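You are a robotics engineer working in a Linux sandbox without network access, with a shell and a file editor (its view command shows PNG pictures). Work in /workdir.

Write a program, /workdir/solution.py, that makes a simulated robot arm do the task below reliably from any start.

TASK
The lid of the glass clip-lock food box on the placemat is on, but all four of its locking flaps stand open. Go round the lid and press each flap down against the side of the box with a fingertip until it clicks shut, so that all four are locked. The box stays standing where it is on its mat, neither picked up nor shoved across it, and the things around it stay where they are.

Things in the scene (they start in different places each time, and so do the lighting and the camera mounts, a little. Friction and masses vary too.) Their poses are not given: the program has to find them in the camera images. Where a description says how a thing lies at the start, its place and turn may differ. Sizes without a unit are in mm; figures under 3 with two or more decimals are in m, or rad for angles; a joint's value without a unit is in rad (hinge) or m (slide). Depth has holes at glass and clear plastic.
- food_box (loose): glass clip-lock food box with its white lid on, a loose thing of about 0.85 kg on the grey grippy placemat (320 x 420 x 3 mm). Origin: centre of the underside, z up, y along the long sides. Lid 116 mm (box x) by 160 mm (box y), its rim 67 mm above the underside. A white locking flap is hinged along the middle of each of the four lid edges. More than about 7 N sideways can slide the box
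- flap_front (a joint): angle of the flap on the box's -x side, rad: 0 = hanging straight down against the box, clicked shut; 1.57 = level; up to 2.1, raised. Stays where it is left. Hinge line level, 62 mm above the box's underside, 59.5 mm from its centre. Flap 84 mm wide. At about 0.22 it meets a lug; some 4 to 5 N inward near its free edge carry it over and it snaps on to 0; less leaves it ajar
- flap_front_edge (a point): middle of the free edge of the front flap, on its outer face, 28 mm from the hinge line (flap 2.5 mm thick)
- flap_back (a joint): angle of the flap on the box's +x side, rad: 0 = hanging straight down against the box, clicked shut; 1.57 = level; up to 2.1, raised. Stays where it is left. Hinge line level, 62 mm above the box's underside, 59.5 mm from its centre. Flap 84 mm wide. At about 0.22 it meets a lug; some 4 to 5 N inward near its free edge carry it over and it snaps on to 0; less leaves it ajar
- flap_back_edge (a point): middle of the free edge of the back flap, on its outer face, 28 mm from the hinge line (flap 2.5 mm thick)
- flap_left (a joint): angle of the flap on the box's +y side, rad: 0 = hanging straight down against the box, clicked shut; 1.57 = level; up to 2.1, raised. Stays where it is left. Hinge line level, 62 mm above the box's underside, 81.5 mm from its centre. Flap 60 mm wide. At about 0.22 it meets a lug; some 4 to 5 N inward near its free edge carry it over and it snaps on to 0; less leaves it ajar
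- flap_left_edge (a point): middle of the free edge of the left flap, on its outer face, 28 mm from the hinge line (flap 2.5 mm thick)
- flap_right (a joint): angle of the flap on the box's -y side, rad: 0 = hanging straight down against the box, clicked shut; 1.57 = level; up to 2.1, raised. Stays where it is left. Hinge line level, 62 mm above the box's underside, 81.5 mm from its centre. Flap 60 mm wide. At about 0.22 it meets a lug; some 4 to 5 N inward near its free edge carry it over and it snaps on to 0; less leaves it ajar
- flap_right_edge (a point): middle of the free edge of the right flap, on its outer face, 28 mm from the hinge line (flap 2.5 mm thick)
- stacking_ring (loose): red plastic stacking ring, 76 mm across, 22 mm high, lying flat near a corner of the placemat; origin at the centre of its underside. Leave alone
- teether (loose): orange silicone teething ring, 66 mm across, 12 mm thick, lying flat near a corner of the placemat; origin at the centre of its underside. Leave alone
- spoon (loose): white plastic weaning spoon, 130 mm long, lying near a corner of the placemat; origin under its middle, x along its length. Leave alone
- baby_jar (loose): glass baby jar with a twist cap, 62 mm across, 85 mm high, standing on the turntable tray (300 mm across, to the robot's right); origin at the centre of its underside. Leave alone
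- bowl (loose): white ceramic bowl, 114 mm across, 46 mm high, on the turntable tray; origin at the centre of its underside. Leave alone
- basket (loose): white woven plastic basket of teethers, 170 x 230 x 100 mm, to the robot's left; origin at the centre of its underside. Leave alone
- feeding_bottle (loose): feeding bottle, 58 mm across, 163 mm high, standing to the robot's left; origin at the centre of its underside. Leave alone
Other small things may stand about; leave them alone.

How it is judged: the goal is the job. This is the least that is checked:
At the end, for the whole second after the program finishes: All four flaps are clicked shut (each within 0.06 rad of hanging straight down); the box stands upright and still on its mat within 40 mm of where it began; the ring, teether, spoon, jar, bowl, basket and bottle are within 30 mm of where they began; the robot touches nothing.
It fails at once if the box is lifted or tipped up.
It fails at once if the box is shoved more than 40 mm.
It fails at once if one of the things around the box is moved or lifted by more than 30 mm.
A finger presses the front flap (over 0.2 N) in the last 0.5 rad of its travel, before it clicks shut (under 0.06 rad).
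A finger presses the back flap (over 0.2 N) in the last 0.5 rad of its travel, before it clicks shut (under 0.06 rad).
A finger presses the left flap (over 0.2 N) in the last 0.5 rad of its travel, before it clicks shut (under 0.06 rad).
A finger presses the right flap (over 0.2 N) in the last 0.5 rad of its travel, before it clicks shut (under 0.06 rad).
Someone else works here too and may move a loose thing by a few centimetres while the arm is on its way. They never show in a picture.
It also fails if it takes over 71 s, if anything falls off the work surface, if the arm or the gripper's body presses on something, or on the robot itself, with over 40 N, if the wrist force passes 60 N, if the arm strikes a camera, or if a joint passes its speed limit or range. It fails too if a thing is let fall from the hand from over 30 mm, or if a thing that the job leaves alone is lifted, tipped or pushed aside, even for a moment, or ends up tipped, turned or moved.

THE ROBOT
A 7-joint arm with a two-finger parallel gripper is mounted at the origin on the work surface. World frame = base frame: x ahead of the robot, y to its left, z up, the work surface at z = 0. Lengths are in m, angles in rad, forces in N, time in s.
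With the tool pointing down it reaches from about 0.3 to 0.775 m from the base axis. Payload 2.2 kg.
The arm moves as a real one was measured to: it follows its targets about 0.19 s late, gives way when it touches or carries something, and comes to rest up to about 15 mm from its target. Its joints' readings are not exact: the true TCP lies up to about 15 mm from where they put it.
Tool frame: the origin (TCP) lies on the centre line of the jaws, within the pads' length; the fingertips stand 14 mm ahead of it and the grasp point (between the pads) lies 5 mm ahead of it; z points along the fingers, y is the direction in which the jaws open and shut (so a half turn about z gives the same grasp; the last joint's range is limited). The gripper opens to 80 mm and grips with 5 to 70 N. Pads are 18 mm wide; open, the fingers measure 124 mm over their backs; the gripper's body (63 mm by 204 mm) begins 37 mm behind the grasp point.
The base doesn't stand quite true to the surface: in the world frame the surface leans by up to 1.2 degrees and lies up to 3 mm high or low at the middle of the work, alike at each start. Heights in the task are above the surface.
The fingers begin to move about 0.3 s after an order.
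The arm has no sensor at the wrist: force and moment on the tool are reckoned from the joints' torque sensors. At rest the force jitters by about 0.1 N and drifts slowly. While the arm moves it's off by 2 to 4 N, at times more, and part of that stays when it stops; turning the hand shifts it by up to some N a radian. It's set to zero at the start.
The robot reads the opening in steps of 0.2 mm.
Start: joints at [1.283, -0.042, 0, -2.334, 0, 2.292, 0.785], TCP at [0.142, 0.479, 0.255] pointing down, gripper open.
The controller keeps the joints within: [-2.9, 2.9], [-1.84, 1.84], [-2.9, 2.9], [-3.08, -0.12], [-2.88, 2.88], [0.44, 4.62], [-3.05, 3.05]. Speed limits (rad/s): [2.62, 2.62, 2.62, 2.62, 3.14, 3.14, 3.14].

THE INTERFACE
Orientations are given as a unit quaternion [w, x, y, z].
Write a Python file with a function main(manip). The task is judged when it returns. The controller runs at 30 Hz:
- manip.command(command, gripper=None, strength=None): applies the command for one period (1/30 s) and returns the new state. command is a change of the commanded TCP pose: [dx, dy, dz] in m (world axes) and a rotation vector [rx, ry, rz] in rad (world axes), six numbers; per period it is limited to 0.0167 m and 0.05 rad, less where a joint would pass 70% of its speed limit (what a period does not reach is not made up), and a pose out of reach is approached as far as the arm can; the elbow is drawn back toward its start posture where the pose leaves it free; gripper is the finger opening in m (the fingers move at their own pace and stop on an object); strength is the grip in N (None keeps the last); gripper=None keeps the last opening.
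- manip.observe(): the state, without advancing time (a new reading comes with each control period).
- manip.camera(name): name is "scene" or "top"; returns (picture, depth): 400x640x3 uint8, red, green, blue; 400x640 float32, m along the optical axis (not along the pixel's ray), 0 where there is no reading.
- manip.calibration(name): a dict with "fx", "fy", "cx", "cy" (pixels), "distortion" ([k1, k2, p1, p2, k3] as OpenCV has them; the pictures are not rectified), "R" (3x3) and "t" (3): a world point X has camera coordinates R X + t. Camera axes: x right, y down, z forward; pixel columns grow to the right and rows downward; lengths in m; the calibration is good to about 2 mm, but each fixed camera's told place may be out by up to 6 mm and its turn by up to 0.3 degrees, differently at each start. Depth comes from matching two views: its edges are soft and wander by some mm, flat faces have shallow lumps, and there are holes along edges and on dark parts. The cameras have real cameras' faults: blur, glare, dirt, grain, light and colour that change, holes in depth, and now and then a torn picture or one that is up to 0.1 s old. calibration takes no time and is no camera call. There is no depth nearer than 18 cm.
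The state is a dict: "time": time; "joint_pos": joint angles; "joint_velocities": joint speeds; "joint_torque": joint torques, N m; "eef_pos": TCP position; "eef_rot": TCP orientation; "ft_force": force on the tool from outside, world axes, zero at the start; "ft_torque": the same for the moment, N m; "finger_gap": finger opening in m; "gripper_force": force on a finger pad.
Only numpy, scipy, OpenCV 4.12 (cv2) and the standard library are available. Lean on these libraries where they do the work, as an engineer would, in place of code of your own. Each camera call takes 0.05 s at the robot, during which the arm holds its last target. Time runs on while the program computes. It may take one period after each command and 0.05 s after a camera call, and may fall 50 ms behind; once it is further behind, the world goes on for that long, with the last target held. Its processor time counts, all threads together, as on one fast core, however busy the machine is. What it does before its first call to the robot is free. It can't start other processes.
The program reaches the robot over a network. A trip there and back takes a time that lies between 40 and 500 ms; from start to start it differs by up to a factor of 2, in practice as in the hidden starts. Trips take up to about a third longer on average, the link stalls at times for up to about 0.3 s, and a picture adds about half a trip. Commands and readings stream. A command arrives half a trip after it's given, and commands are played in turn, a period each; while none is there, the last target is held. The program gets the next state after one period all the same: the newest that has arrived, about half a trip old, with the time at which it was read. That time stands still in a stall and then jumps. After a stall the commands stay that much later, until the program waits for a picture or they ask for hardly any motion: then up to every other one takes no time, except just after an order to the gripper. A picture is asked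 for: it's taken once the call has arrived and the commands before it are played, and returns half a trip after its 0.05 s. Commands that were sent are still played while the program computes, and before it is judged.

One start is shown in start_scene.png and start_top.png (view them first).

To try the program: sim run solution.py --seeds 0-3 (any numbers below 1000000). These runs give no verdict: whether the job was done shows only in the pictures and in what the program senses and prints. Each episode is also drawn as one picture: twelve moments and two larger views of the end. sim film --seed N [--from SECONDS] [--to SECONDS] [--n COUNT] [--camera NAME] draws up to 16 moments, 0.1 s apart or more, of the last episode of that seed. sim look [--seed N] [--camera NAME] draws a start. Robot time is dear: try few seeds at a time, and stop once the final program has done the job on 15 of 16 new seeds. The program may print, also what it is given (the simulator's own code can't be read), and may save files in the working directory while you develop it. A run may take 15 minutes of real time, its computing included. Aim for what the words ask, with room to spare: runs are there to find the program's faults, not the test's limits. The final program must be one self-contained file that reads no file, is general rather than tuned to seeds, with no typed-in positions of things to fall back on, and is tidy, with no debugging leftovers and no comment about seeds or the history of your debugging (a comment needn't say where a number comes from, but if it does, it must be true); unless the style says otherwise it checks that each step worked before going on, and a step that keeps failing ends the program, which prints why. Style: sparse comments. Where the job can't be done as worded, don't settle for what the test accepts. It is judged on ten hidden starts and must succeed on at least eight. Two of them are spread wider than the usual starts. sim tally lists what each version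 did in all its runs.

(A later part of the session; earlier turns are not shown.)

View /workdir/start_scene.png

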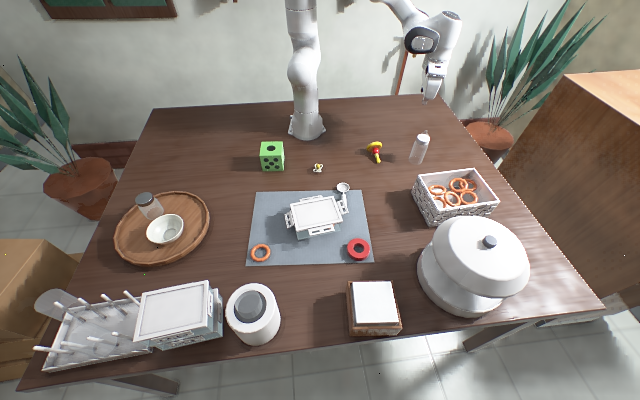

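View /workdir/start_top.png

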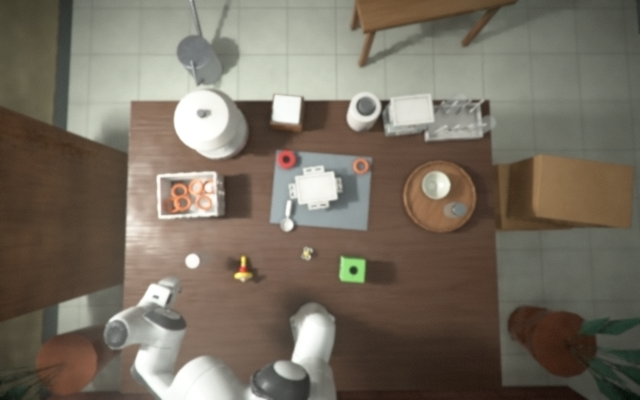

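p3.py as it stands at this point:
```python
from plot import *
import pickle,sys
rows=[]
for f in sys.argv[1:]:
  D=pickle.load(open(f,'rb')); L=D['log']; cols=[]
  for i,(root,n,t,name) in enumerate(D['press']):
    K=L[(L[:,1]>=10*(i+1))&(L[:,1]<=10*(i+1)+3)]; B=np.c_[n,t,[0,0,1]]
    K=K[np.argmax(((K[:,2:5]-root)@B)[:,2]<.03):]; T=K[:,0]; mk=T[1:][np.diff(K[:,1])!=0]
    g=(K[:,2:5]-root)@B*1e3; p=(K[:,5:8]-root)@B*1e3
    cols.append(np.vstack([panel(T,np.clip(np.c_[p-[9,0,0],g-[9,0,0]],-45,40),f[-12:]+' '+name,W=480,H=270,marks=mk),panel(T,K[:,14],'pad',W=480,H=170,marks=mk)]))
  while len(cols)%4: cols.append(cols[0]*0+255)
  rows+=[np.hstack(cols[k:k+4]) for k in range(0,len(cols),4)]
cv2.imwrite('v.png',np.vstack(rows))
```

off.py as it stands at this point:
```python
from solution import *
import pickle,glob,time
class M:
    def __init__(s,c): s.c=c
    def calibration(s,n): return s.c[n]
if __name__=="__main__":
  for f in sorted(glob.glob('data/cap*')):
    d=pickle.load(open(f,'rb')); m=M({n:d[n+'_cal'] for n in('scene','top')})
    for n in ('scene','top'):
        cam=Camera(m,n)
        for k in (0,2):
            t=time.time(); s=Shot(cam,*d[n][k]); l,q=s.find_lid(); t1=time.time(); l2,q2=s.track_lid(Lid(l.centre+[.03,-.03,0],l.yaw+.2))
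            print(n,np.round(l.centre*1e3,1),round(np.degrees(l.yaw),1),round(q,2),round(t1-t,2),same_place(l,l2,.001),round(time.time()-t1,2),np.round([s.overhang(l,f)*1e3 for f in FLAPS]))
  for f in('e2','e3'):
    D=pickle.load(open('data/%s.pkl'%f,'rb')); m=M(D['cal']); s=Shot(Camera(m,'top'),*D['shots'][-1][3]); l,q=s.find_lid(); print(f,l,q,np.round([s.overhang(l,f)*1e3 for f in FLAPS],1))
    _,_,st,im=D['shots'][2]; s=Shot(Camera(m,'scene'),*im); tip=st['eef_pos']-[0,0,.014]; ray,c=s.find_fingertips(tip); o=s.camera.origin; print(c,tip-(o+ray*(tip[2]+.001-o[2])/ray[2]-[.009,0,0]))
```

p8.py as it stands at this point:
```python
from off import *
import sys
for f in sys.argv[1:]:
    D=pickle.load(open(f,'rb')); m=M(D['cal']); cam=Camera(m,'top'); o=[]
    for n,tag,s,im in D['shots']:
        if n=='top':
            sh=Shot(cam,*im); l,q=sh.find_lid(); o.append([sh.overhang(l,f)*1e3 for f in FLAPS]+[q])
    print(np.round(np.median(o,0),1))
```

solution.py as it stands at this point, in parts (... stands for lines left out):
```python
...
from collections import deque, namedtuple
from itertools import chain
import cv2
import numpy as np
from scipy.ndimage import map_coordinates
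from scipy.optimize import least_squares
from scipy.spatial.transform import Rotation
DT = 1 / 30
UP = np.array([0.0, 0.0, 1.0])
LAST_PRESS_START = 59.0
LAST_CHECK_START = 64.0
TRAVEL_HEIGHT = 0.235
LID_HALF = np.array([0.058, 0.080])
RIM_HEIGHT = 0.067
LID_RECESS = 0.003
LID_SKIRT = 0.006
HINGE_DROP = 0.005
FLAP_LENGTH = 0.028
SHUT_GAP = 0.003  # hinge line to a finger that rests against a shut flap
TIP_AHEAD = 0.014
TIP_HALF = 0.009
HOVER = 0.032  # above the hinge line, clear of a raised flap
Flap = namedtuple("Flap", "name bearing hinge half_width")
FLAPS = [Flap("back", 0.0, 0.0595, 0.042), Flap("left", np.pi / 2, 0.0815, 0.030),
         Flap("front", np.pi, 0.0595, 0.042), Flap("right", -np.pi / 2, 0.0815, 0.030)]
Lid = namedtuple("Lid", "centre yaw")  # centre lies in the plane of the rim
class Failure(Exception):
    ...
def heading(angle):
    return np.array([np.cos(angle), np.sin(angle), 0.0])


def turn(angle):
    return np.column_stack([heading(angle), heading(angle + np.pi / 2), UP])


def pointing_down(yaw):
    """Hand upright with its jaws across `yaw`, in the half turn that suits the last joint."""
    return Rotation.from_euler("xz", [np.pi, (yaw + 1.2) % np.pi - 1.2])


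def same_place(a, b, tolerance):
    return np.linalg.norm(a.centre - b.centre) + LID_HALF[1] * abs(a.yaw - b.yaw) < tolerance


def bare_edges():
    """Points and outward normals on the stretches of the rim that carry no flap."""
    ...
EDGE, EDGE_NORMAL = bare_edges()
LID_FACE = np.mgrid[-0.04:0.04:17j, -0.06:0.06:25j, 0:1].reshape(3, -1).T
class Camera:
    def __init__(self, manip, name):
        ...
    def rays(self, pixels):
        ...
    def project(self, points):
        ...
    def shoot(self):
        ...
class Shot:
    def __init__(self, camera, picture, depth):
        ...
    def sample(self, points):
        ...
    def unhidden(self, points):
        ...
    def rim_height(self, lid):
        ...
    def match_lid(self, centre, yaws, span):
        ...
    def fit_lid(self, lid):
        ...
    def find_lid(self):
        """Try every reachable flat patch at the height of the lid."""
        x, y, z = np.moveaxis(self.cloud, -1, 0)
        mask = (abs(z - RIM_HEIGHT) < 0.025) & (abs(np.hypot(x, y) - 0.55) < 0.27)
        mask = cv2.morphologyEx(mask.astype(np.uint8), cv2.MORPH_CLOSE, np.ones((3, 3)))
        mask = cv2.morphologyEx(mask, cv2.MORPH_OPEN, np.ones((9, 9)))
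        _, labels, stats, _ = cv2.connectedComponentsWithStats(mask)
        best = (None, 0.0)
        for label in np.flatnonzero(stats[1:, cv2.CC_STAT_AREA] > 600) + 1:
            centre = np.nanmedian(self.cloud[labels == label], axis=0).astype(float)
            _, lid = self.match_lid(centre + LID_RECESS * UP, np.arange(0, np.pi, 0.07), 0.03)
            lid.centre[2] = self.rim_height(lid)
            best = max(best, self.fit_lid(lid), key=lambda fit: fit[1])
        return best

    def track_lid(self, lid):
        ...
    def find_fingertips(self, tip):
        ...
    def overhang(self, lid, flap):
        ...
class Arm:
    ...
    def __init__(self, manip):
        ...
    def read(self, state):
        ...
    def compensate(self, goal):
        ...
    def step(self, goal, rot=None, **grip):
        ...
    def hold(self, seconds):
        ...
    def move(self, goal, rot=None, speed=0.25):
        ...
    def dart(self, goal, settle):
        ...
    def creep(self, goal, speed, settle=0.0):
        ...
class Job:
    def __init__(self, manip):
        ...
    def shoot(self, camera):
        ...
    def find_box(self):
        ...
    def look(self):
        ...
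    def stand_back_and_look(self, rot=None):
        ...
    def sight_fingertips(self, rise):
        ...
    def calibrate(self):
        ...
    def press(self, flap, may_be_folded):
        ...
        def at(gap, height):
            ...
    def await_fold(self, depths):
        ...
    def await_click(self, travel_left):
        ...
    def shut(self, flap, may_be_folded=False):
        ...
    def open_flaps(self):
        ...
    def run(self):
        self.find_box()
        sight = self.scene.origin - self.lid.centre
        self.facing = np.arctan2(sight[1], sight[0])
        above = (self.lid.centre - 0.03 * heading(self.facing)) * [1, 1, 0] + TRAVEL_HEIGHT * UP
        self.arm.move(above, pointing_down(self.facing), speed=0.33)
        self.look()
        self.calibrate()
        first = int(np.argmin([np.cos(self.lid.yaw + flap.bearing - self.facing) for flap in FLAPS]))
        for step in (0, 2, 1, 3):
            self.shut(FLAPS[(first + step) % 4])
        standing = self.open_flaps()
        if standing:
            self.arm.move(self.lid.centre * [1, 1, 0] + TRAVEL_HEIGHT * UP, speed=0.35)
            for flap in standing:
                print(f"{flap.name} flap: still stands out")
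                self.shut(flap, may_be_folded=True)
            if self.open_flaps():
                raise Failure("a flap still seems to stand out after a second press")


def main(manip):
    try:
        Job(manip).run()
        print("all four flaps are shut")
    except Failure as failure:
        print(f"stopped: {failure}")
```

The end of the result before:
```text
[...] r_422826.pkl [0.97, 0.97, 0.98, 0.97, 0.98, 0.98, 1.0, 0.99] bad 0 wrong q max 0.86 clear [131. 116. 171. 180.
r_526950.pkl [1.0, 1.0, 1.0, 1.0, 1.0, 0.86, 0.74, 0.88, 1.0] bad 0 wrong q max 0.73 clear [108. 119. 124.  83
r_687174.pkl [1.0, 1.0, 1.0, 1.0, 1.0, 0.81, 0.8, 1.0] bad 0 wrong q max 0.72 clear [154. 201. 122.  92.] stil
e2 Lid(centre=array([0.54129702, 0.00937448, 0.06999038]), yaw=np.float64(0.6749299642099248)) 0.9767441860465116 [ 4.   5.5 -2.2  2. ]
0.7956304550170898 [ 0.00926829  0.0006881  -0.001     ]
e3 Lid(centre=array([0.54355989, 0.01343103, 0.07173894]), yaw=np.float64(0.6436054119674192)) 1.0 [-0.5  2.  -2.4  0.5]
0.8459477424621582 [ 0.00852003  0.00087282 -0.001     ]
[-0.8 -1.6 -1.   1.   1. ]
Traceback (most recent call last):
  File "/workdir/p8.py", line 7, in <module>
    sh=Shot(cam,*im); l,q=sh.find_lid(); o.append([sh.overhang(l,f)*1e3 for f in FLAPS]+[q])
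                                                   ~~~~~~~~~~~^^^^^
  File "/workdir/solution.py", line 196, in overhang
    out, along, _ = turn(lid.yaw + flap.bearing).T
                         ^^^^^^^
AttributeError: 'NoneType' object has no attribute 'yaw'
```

```bash
cd /workdir; sed -i "s/l,q=sh.find_lid();/l,q=sh.fit_lid(sh.match_lid(D['looks'][-1].centre,[D['looks'][-1].yaw],.03)[1]); print((im[1]>0)[150:250,280:400].mean().round(2),end=' ');/" p8.py; python3 p8.py data/r_*.pkl
# fault injection: the believed box pose is wrong on the first try at each flap, as if moved after the last look
cat solution.py wrap.py > inj.py; cat >> inj.py <<'E'
_pp=Job.press; _n=[0]; _seen=set()
def _inj(self,flap,*a,**k):
    if flap.name in _seen or len(_seen)>=2: return _pp(self,flap,*a,**k)
    big=self.top.t[0]<-0.01
    d=([-.03,.03] if big else [-.012,.012])[len(_seen)]; _seen.add(flap.name); print("inject",d)
    true=self.lid; self.lid=Lid(true.centre+d*heading(true.yaw+flap.bearing),true.yaw)
    r=_pp(self,flap,*a,**k); self.lid=true; return r
Job.press=_inj
E
sim run inj.py --seeds 0,3 > out.txt || sim run inj.py --seeds 2-3 > out.txt; grep -v drawn out.txt;  F=$(grep -o '/workdir/data/r_.*pkl' out.txt); python3 p3.py $F
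```

View /workdir/v.png

```text
0.99 0.98 0.98 [-0.9 -1.1 -0.5  1.   1. ]
0.92 0.94 0.95 [0.  1.  0.7 1.  1. ]
0.96 0.97 0.96 [-0.6  0.1  0.5 -0.5  1. ]
0.98 0.98 0.98 [-0.2 -0.8  0.5  2.   1. ]
0.98 0.98 0.98 [-0.7 -0.6 -0.5  0.   1. ]
0.97 0.97 0.97 [0.5 0.9 0.  0.5 1. ]
0.98 0.98 0.97 [-2.  -2.8 -1.  -0.5  1. ]
seed 0: ran (54.95 s, 0.22 s of it while the program computed)
  peaks (forces smoothed over 0.04 s; joint_speed as a share of its limit): {'wrist_N': 12.27, 'joint_speed': 0.43}
  printed:
    found [532.1   9.6  75.8] 37.3
    inject -0.03
    9.9 front [555.9  27.7  75.8] 37.2 off [12.9  0.2 -0.7]
    front flap: the finger was blocked on its way down
    13.2 front [531.8   9.7  75.8] 37.4 off [12.9  0.2 -0.7]
    inject 0.03
    20.8 back [556.1  27.9  75.8] 37.1 off [12.7 -0.  -0.7]
    back flap: the finger met no flap
    26.6 back [532.    9.8  75.8] 36.9 off [12.7 -0.  -0.7]
    35.9 right [532.6  10.   75.8] 37.6 off [12.  -0.5 -0.7]
    44.5 left [532.4  10.   75.8] 37.5 off [11.7 -0.1 -0.7]
    all four flaps are shut
    overhang [-0.5  1.  -2.8  0.5]
    /workdir/data/r_363603.pkl
seed 3: ran (57.56 s)
  peaks (forces smoothed over 0.04 s; joint_speed as a share of its limit): {'wrist_N': 9.56, 'joint_speed': 0.42}
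  printed:
    found [ 593.2 -173.3   74. ] 49.0
    inject -0.012
    10.2 front [ 601.  -164.3   74. ] 48.9 off [ 2.4 -1.   1.9]
    front flap: the finger was blocked on its way down
    13.7 front [ 592.8 -173.3   74. ] 48.8 off [ 2.4 -1.   1.9]
    inject 0.012
    20.9 back [ 601.3 -163.9   74. ] 48.7 off [ 1.8 -1.7  1.9]
    back flap: the flap does not give way
    29.5 back [ 592.6 -173.5   74. ] 49.1 off [ 1.8 -1.7  1.9]
    38.5 right [ 592.7 -174.1   74. ] 48.9 off [ 1.  -2.6  1.9]
    46.8 left [ 592.3 -173.9   74. ] 48.7 off [ 0.9 -2.5  1.9]
    all four flaps are shut
    overhang [ 0.3 -0.9  0.  -0.5]
    /workdir/data/r_260244.pkl
2 run
```

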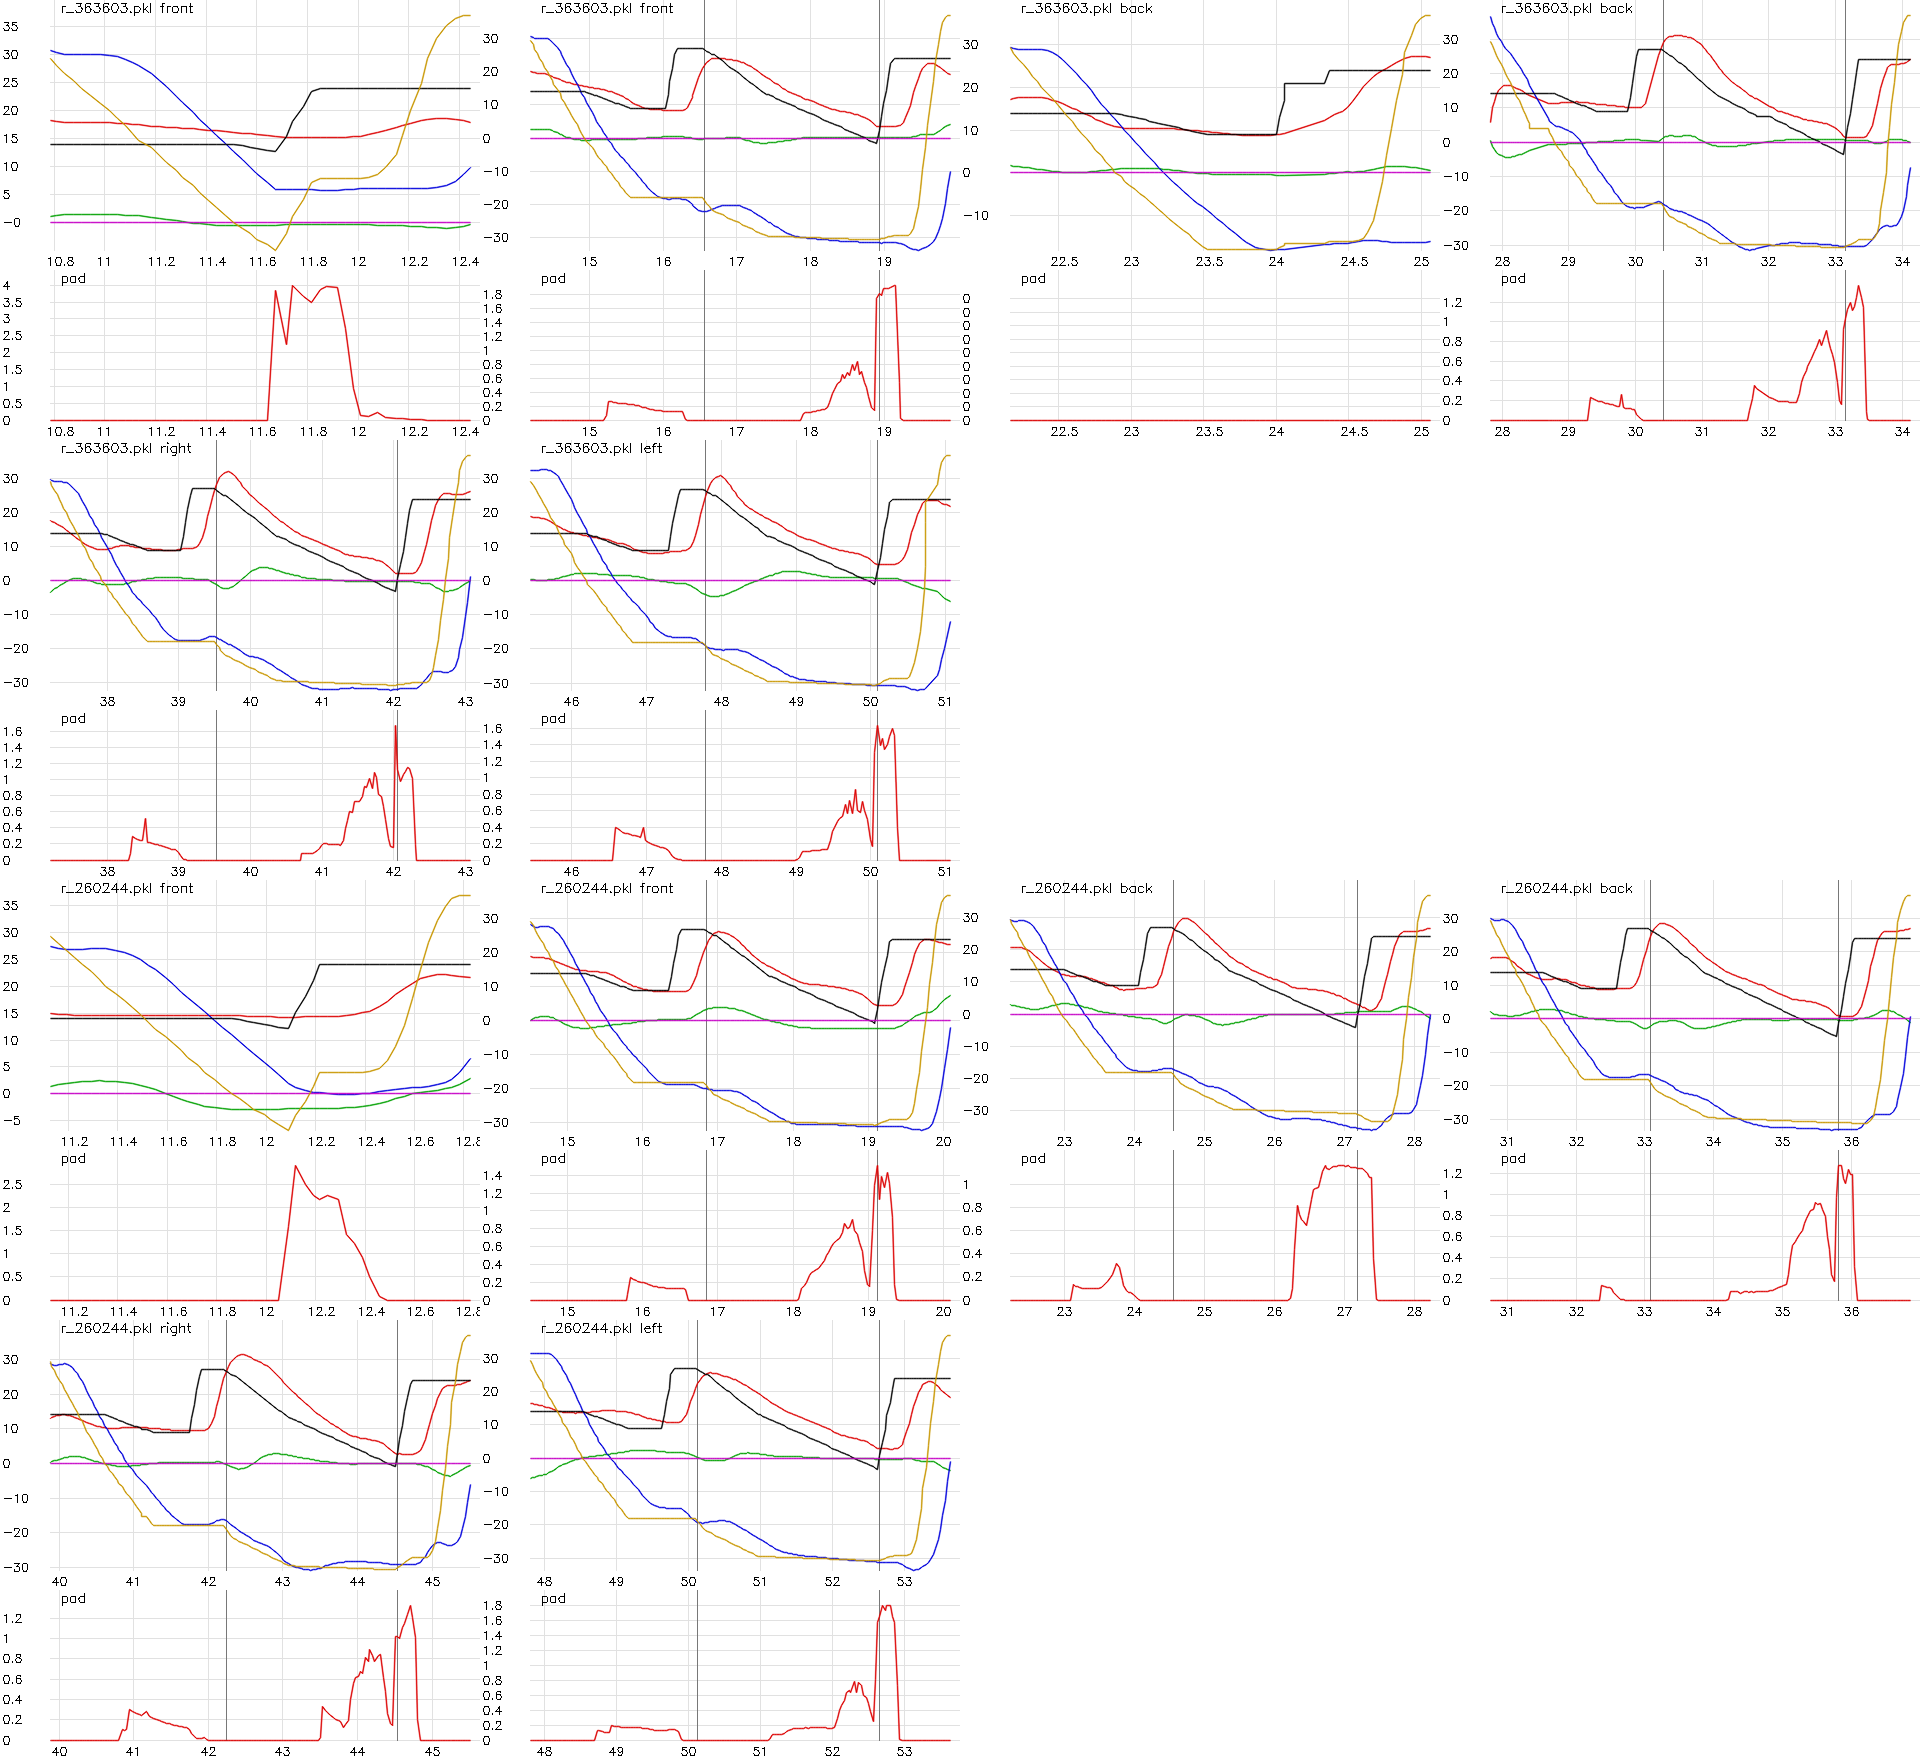

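```bash
cd /workdir; cat > p9.py <<'E'
from off import *
D=pickle.load(open('data/r_214277.pkl','rb')); m=M(D['cal']); cam=Camera(m,'top'); o=[]
for n,tag,s,im in D['shots']:
    if n=='top':
        sh=Shot(cam,*im); print(sh.find_lid()); u,v=cam.project(D['looks'][-1].centre).astype(int); z=sh.cloud[v-40:v+40,u-40:u+40,2]
        o.append(cv2.resize(np.nan_to_num(np.clip(z*2000+40,0,255)).astype(np.uint8),None,fx=5,fy=5,interpolation=0))
cv2.imwrite('x.png',np.hstack(o))
E
python3 p9.py; sed -n '195,460p' solution.py
```

View /workdir/x.png

```text
(None, 0.0)
(Lid(centre=array([ 0.52188854, -0.13742568,  0.07237945]), yaw=np.float64(0.46654311385900066)), np.float64(1.0))
(Lid(centre=array([ 0.52261796, -0.1375239 ,  0.07277797]), yaw=np.float64(0.46326162344445565)), np.float64(1.0))
        """How far the white outline at a flap reaches past where the shut flap would end."""
        out, along, _ = turn(lid.yaw + flap.bearing).T
        steps = np.linspace(-0.012, 0.040, 105)
        across = np.linspace(-0.8, 0.8, 13) * flap.half_width
        hinge = lid.centre + flap.hinge * out
        profile = self.unhidden(hinge + across[:, None, None] * along + steps[:, None] * out).mean(0)
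        if np.isnan(profile).any():
            return 0.0
        level = (profile[:8].mean() + profile[24:].min()) / 2
        sight = hinge - self.camera.origin
        parallax = (FLAP_LENGTH + HINGE_DROP) * (sight @ out) / sight[2]
        return steps[8 + np.argmax(profile[8:] < level)] - max(SHUT_GAP + parallax, 0.002)


class Arm:
    """Steers the closed fingertips, making up for the joints' friction and sag."""

    def __init__(self, manip):
        self.manip = manip
        self.read(manip.observe())
        self.sent, self.goal, self.rot = np.array(self.state["eef_pos"]), self.tip, self.hand
        self.drag, self.drag_goal, self.trim = np.zeros(3), np.zeros(3), np.zeros(3)
        self.path = deque([self.goal], maxlen=18)
        self.fresh = True

    def read(self, state):
        self.state, self.time, self.pad = state, state["time"], state["gripper_force"]
        self.hand = Rotation.from_quat(np.roll(state["eef_rot"], -1))
        self.tip = state["eef_pos"] + self.hand.apply(TIP_AHEAD * UP)

    def compensate(self, goal):
        travel = goal - self.goal
        if np.linalg.norm(travel) > 1e-5:
            frame = turn(np.arctan2(goal[1], goal[0]))
            radial, sideways, rise = travel @ frame / np.linalg.norm(travel)
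            shoulder, base = np.clip([2 * (radial - rise), 2 * sideways], -1, 1)
            self.drag_goal = frame @ [0.003 * shoulder, 0.0025 * base, 0.0025 - 0.0027 * shoulder]
        self.drag += 0.3 * (self.drag_goal - self.drag)
        # Only the distance from the recent path is corrected, as the delay along it varies.
        errors = np.array(self.path) - self.tip
        if self.fresh and self.pad < 0.45 and np.linalg.norm(errors[0] - errors[-1]) < 0.035:
            error = errors[np.linalg.norm(errors, axis=1).argmin()]
            self.trim = np.clip(self.trim + 1.5 * DT * np.clip(error, -0.005, 0.005), -0.008, 0.008)
        self.path.append(goal)
        return goal + self.drag + self.trim

    def step(self, goal, rot=None, **grip):
        rot = self.rot if rot is None else rot
        target = self.compensate(goal) - rot.apply(TIP_AHEAD * UP)
        before = self.time
        self.read(self.manip.command(np.r_[target - self.sent, (rot * self.rot.inv()).as_rotvec()], **grip))
        self.sent, self.goal, self.rot, self.fresh = target, goal, rot, self.time > before

    def hold(self, seconds):
        for _ in range(round(seconds / DT)):
            self.step(self.goal)

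    def move(self, goal, rot=None, speed=0.25):
        start, start_rot = self.goal, self.rot
        spin = np.zeros(3) if rot is None else (rot * start_rot.inv()).as_rotvec()
        count = int(max(np.linalg.norm(goal - start) / speed, np.linalg.norm(spin) / 1.4) / DT) + 1
        shares = np.cumsum(np.convolve(np.ones(count), np.hanning(11)[1:-1]))
        for share in shares / shares[-1]:
            self.step(start + share * (goal - start), Rotation.from_rotvec(share * spin) * start_rot)

    def dart(self, goal, settle):
        """Leave a contact without easing in."""
        for _ in self.creep(goal, 0.12, settle):
            pass

    def creep(self, goal, speed, settle=0.0):
        """Go straight at a steady speed, yielding every period; waits while the link stalls."""
        while (left := np.linalg.norm(goal - self.goal)) > 1e-6:
            self.step(self.goal + (goal - self.goal) * min(1.0, speed * DT / left) * self.fresh)
            yield
        until = self.time + settle
        while self.time < until:
            self.step(self.goal)
            yield


class Job:
    def __init__(self, manip):
        self.arm = Arm(manip)
        self.arm.step(self.arm.goal, gripper=0.0, strength=40)
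        self.scene, self.top = Camera(manip, "scene"), Camera(manip, "top")
        self.lid = None  # as the scene camera sees it
        self.facing = 0.0  # bearing from the box to the scene camera
        self.offset = np.zeros(3)  # from the scene camera's coordinates to the arm's

    def shoot(self, camera):
        shot = camera.shoot()
        self.arm.read(self.arm.manip.observe())
        return shot

    def find_box(self):
        for _ in range(3):
            self.lid, quality = self.shoot(self.scene).find_lid()
            if quality > 0.8:
                return
            lid, quality = self.shoot(self.top).find_lid()
            if quality > 0.8:
                shot = self.shoot(self.scene)
                lid.centre[2] = shot.rim_height(lid)
                self.lid, quality = shot.track_lid(lid)
                if quality > 0.5:
                    return
        raise Failure("cannot find the food box")

    def look(self):
        """Update the lid's pose; a change has to show in two pictures."""
        seen = [self.lid]
        for _ in range(6):
            lid, quality = self.shoot(self.scene).track_lid(seen[-1])
            if quality > 0.5:
                if any(same_place(lid, other, 0.003) for other in seen):
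                    self.lid = lid
                    return
                seen.append(lid)
        raise Failure("lost sight of the lid")

    def stand_back_and_look(self, rot=None):
        self.arm.move(self.lid.centre + self.offset - 0.08 * heading(self.facing) + 0.045 * UP, rot)
        self.arm.hold(0.1)
        self.look()

    def sight_fingertips(self, rise):
        """The arm's offset from two pictures that agree, given its vertical part; else None."""
        arm, origin, offsets = self.arm, self.scene.origin, []
        for _ in range(5):
            shot = self.shoot(self.scene)
            near_edge = arm.tip + TIP_HALF * heading(self.facing)
            ray, contrast = shot.find_fingertips(near_edge - rise * UP)
            offset = near_edge - origin - ray * (near_edge[2] - rise - origin[2]) / ray[2]
            if contrast > 0.12:
                for other in offsets:
                    if np.linalg.norm(offset - other) < 0.0025:
                        return (offset + other) / 2
                offsets.append(offset)
        return None

    def calibrate(self):
        """Touch the lid for the arm's height error, then sight the fingertips for the rest."""
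        arm = self.arm
        for _ in range(3):
            lid = self.lid
            spot = lid.centre + 0.015 * heading(self.facing)
            arm.move(spot + 0.04 * UP)
            touched = any(arm.pad > 0.1 for _ in arm.creep(spot - 0.03 * UP, 0.02, settle=0.4))
            rise = arm.tip[2] + LID_RECESS - lid.centre[2]
            arm.dart(spot + (0.022 + max(rise, -0.01)) * UP, settle=0.7)
            offset = self.sight_fingertips(rise) if touched else None
            arm.move(spot + 0.05 * UP)
            self.stand_back_and_look()
            if offset is not None and np.linalg.norm(lid.centre - self.lid.centre) < 0.02:
                self.offset = offset
                return
        raise Failure("cannot touch the lid and sight the fingertips over it")

    def press(self, flap, may_be_folded):
        """One try at a flap. Returns what went wrong, or None once it is shut."""
        arm = self.arm
        bearing = self.lid.yaw + flap.bearing
        out = heading(bearing)
        hinge = self.lid.centre + self.offset + flap.hinge * out - HINGE_DROP * UP

        def at(gap, height):
            return hinge + (gap + TIP_HALF) * out + height * UP

        arm.move(at(0.014, HOVER), pointing_down(bearing))
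        arm.hold(0.3)
        try:
            # Fold the flap with the tip, stopping short of the lip on its free edge, which would
            # catch it. Then step round the lip and follow its arc in: a level push would jam.
            fold = chain(arm.creep(at(0.014, 0.0), 0.04), arm.creep(at(0.009, -0.018), 0.03, settle=0.45))
            if not self.await_fold(hinge[2] - arm.tip[2] for _ in fold) and not may_be_folded:
                raise Failure("the finger met no flap")
            arm.dart(at(0.027, -0.018), settle=0.3)
            push = chain(arm.creep(at(0.025, -0.022), 0.03), arm.creep(at(0.013, -0.0295), 0.02),
                         arm.creep(at(-0.018, -0.032), 0.010, settle=0.4))
            left = self.await_click((arm.tip - at(SHUT_GAP, 0.0)) @ out for _ in push)
            self.offset = self.offset + 0.6 * np.clip(left, -0.005, 0.005) * out
            trouble = None
        except Failure as failure:
            trouble = str(failure)
        # Sliding up the flap while pressing on it could tip the box, so back off level first.
        arm.dart(at(0.024, arm.tip[2] - hinge[2] + 0.002), settle=0.15)
        arm.move(at(0.024, HOVER + 0.005), speed=0.2)
        return trouble

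    def await_fold(self, depths):
        """Whether the pad felt the flap on its way down past the hinge line."""
        felt = False
        for depth in depths:
            felt = felt or self.arm.pad > 0.03
            if self.arm.pad > 1.5 and depth < 0.008:
                raise Failure("the finger was blocked on its way down")
            if self.arm.pad > 1.0 and depth >= 0.008:
                break
        return felt

    def await_click(self, travel_left):
        """A click is the lug's resistance, a dip, then the side of the box; returns where that was."""
        arm, peak, dip_time, firm = self.arm, 0.0, None, []
        for left in travel_left:
            if dip_time is not None and arm.time > dip_time + 0.35:
                peak, dip_time = 0.0, None
            if dip_time is None:
                peak = max(peak, arm.pad)
                if peak > 0.45 and arm.pad < 0.45 * peak:
                    dip_time = arm.time
            elif arm.pad > max(0.9, peak) and left < 0.006:
                return left
            # The dip is missing if the link stalled or the flap was shut already. The lug yields
            # steadily, so a dead stop at the side of the box also means shut.
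            firm = firm + [(arm.time, left)] if arm.pad > 0.9 else []
            if firm:
                earlier = [was for time, was in firm if time < arm.time - 0.28]
                stopped = bool(earlier) and earlier[-1] - left < 0.0003
                yielded = firm[0][1] - left
                if firm[0][1] < 0.003 and (stopped or yielded > 0.0035):
                    return firm[0][1]
                if yielded > 0.004 or arm.pad > 3.2:
                    raise Failure("the flap does not give way")
        raise Failure("no click was felt")

    def shut(self, flap, may_be_folded=False):
        for _ in range(3):
            if self.arm.time > LAST_PRESS_START:
                raise Failure(f"no time left for the {flap.name} flap")
            self.stand_back_and_look(pointing_down(self.lid.yaw + flap.bearing))
            trouble = self.press(flap, may_be_folded)
            if trouble is None:
                return
            print(f"{flap.name} flap: {trouble}")
            may_be_folded = True
        raise Failure(f"the {flap.name} flap will not shut")

    def open_flaps(self):
        """Move out of the top camera's way and list the flaps that still stand out."""
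        if self.arm.time > LAST_CHECK_START:
            print("no time for a last look; relying on the clicks")
            return []
        x, y, _ = self.lid.centre
        self.arm.move(self.arm.goal * [1, 1, 0] + TRAVEL_HEIGHT * UP, speed=0.35)
        self.arm.move(0.42 * heading(np.arctan2(y, x) + 0.5) + TRAVEL_HEIGHT * UP, speed=0.35)
        self.arm.hold(0.3)
        overhangs = []
        for _ in range(3):
            shot = self.shoot(self.top)
            _, lid = shot.match_lid(self.lid.centre, [self.lid.yaw], 0.03)
            lid, quality = shot.fit_lid(lid)
            if quality > 0.6:
                overhangs.append([shot.overhang(lid, flap) for flap in FLAPS])
        if not overhangs:
            print("the top camera cannot make out the lid; relying on the clicks")
            return []
        return [flap for flap, extra in zip(FLAPS, np.median(overhangs, axis=0)) if extra > 0.004]

    def run(self):
        self.find_box()
        sight = self.scene.origin - self.lid.centre
        self.facing = np.arctan2(sight[1], sight[0])
        above = (self.lid.centre - 0.03 * heading(self.facing)) * [1, 1, 0] + TRAVEL_HEIGHT * UP
        self.arm.move(above, pointing_down(self.facing), speed=0.33)
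        self.look()
```

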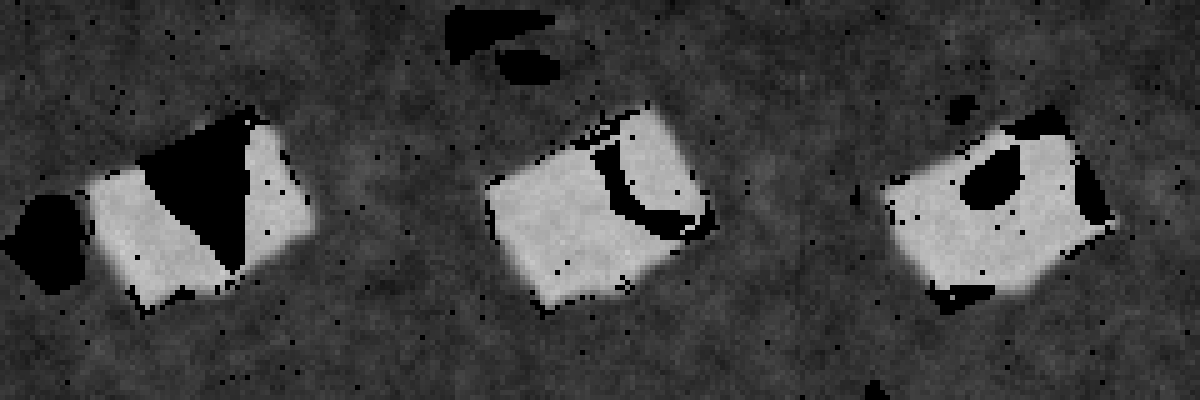

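```bash
cd /workdir; python3 - <<'E'
s=open('solution.py').read()
def rep(a,b):
    global s
    assert s.count(a)==1,a; s=s.replace(a,b)
def between(a,b,new):
    global s
    i=s.index(a); j=s.index(b,i); s=s[:i]+new+s[j:]
between("def pointing_down","def same_place","")
rep("> 600) + 1","> 300) + 1"); rep("0.07), 0.03)","0.07), 0.06)")
rep("""        for _ in range(3):
            self.lid, quality""","""        for _ in range(5):
            self.lid, quality""")
rep('"""Steers the closed fingertips, making up for the joints\' friction and sag."""','"""Steers the fingertips of the upright hand, making up for the joints\' friction and sag."""')
rep("""        self.sent, self.goal, self.rot = np.array(self.state["eef_pos"]), self.tip, self.hand
""","""        self.sent, self.goal, self.yaw = self.tip, self.tip, self.hand.as_euler("xyz")[2]
""")
rep("-0.008, 0.008)","-0.018, 0.018)")
between("    def step(self","    def hold",'''    def step(self, goal, spin=0.0, **grip):
        target, before = self.compensate(goal), self.time
        self.read(self.manip.command(np.r_[target - self.sent, spin * UP], **grip))
        self.sent, self.goal, self.yaw, self.fresh = target, goal, self.yaw + spin, self.time > before

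''')
between("    def move(self","    def dart",'''    def move(self, goal, bearing=None, speed=0.25):
        """Go to `goal`, turning the flat side of the closed fingers square to `bearing`."""
        travel, spin = goal - self.goal, 0.0
        if bearing is not None:
            # Of the equivalent half turns, prefer a near one that keeps the last joint mid-range.
            yaws = bearing % np.pi - np.pi * np.arange(2)
            spin = min(yaws, key=lambda yaw: abs(yaw - self.yaw) + 0.5 * abs(yaw - 0.5)) - self.yaw
        count = int(max(np.linalg.norm(travel) / speed, abs(spin) / 1.4) / DT) + 1
        shares = np.convolve(np.ones(count), np.hanning(11)[1:-1])
        for share in shares / shares.sum():
            self.step(self.goal + share * travel, share * spin)

''')
rep("def stand_back_and_look(self, rot=None):","def stand_back_and_look(self, bearing=None):")
rep("0.045 * UP, rot)","0.045 * UP, bearing)")
rep("pointing_down(bearing))","bearing)"); rep("pointing_down(self.lid.yaw + flap.bearing))","self.lid.yaw + flap.bearing)"); rep("pointing_down(self.facing)","self.facing")
rep("""            if trouble is None:
                return
            print(f"{flap.name} flap: {trouble}")
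""","""            print(f"{flap.name} flap: {trouble or 'shut'}")
            if trouble is None:
                return
""")
rep("""        self.calibrate()
""","""        self.calibrate()
        start = self.lid
""")
rep("""after a second press")
""","""after a second press")
        self.look()
        return np.linalg.norm(self.lid.centre - start.centre)
""")
rep("""        self.look()
        return np.linalg.norm(self.lid.centre - start.centre)
""","""        lid, _ = self.shoot(self.scene).track_lid(self.lid)
        shift = 1000 * np.linalg.norm(lid.centre - start.centre)
        print(f"all four flaps are shut; the box is {shift:.1f} mm from where it stood")
""")
rep("""        print("all four flaps are shut")
""","")
open('solution.py','w').write(s)
E
python3 p9.py; python3 off.py | head -16 | cut -c1-60
cat solution.py wrap.py > far.py; cat >> far.py <<'E'
def _run(self):
    self.arm.move(np.array([.5,0,.26]),0.0)
    self.lid=Lid(np.array([.675,-.03,.17]),np.pi/2)
    for fl in (FLAPS[3],FLAPS[1]):
        self.arm.move(self.lid.centre+[-.08,0,.045],0.0); print(self.press(fl,True), self.arm.trim)
Job.run=_run
E
sim run far.py --seeds 0 > out.txt; cat out.txt; python3 p3.py $(grep -o '/workdir/data/r_.*pkl' out.txt)
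```

View /workdir/v.png

```text
(Lid(centre=array([ 0.52207929, -0.13764256,  0.07085685]), yaw=np.float64(0.46195623941680103)), np.float64(1.0))
(Lid(centre=array([ 0.52188854, -0.13742568,  0.07237945]), yaw=np.float64(0.46654311385900066)), np.float64(1.0))
(Lid(centre=array([ 0.52261796, -0.1375239 ,  0.07277797]), yaw=np.float64(0.46326162344445565)), np.float64(1.0))
scene [570.2  72.2  67.9] 153.1 1.0 0.31 True 0.06 [10. 10. 
scene [570.2  72.2  67.9] 153.1 1.0 0.2 True 0.08 [10. 10.  
top [577.9  68.3  72.9] 153.4 1.0 0.08 True 0.1 [26. 25. 27.
top [578.2  68.4  71.3] 153.4 1.0 0.08 True 0.09 [26. 25. 27
scene [ 592.8 -173.4   73.6] 49.0 1.0 0.24 True 0.09 [ -4.  
scene [ 592.8 -173.3   73.6] 49.0 1.0 0.27 True 0.06 [ -4.  
top [ 588.2 -178.    70. ] 48.6 1.0 0.08 True 0.08 [27. 22. 
top [ 588.2 -177.9   70. ] 48.6 1.0 0.09 True 0.08 [27. 23. 
scene [532.4   9.7  76.5] 37.3 1.0 0.24 True 0.1 [14. 10.  9
scene [532.3   9.5  76.2] 37.2 1.0 0.25 True 0.09 [ 14.  10.
top [540.7  10.3  71.4] 37.0 1.0 0.08 True 0.09 [22. 29. 25.
top [540.8  10.3  71.5] 37.0 1.0 0.06 True 0.06 [22. 29. 25.
scene [594.1 -13.3  64.5] 111.2 1.0 0.2 True 0.06 [13.  8.  
scene [594.2 -13.3  64.7] 111.2 1.0 0.16 True 0.06 [13.  8. 
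top [589.6  -4.8  65.9] 111.4 1.0 0.07 True 0.06 [25. 25. 26
top [589.5  -4.8  66. ] 111.4 1.0 0.07 True 0.09 [25. 25. 26
seed 0: ran (24.11 s, 0.07 s of it while the program computed)
  peaks (forces smoothed over 0.04 s; joint_speed as a share of its limit): {'wrist_N': 3.31, 'joint_speed': 0.56}
  printed:
    3.5 right [675. -30. 170.] 90.0 off [0. 0. 0.]
    no click was felt [ 0.00022788 -0.00181812 -0.00010584]
    13.9 left [675. -30. 170.] 90.0 off [0. 0. 0.]
    no click was felt [-0.00135957 -0.00185186  0.00160532]
    /workdir/data/r_363603.pkl
seed 0 drawn, picture: /workdir/pics/film_21_0.png
1 run
```

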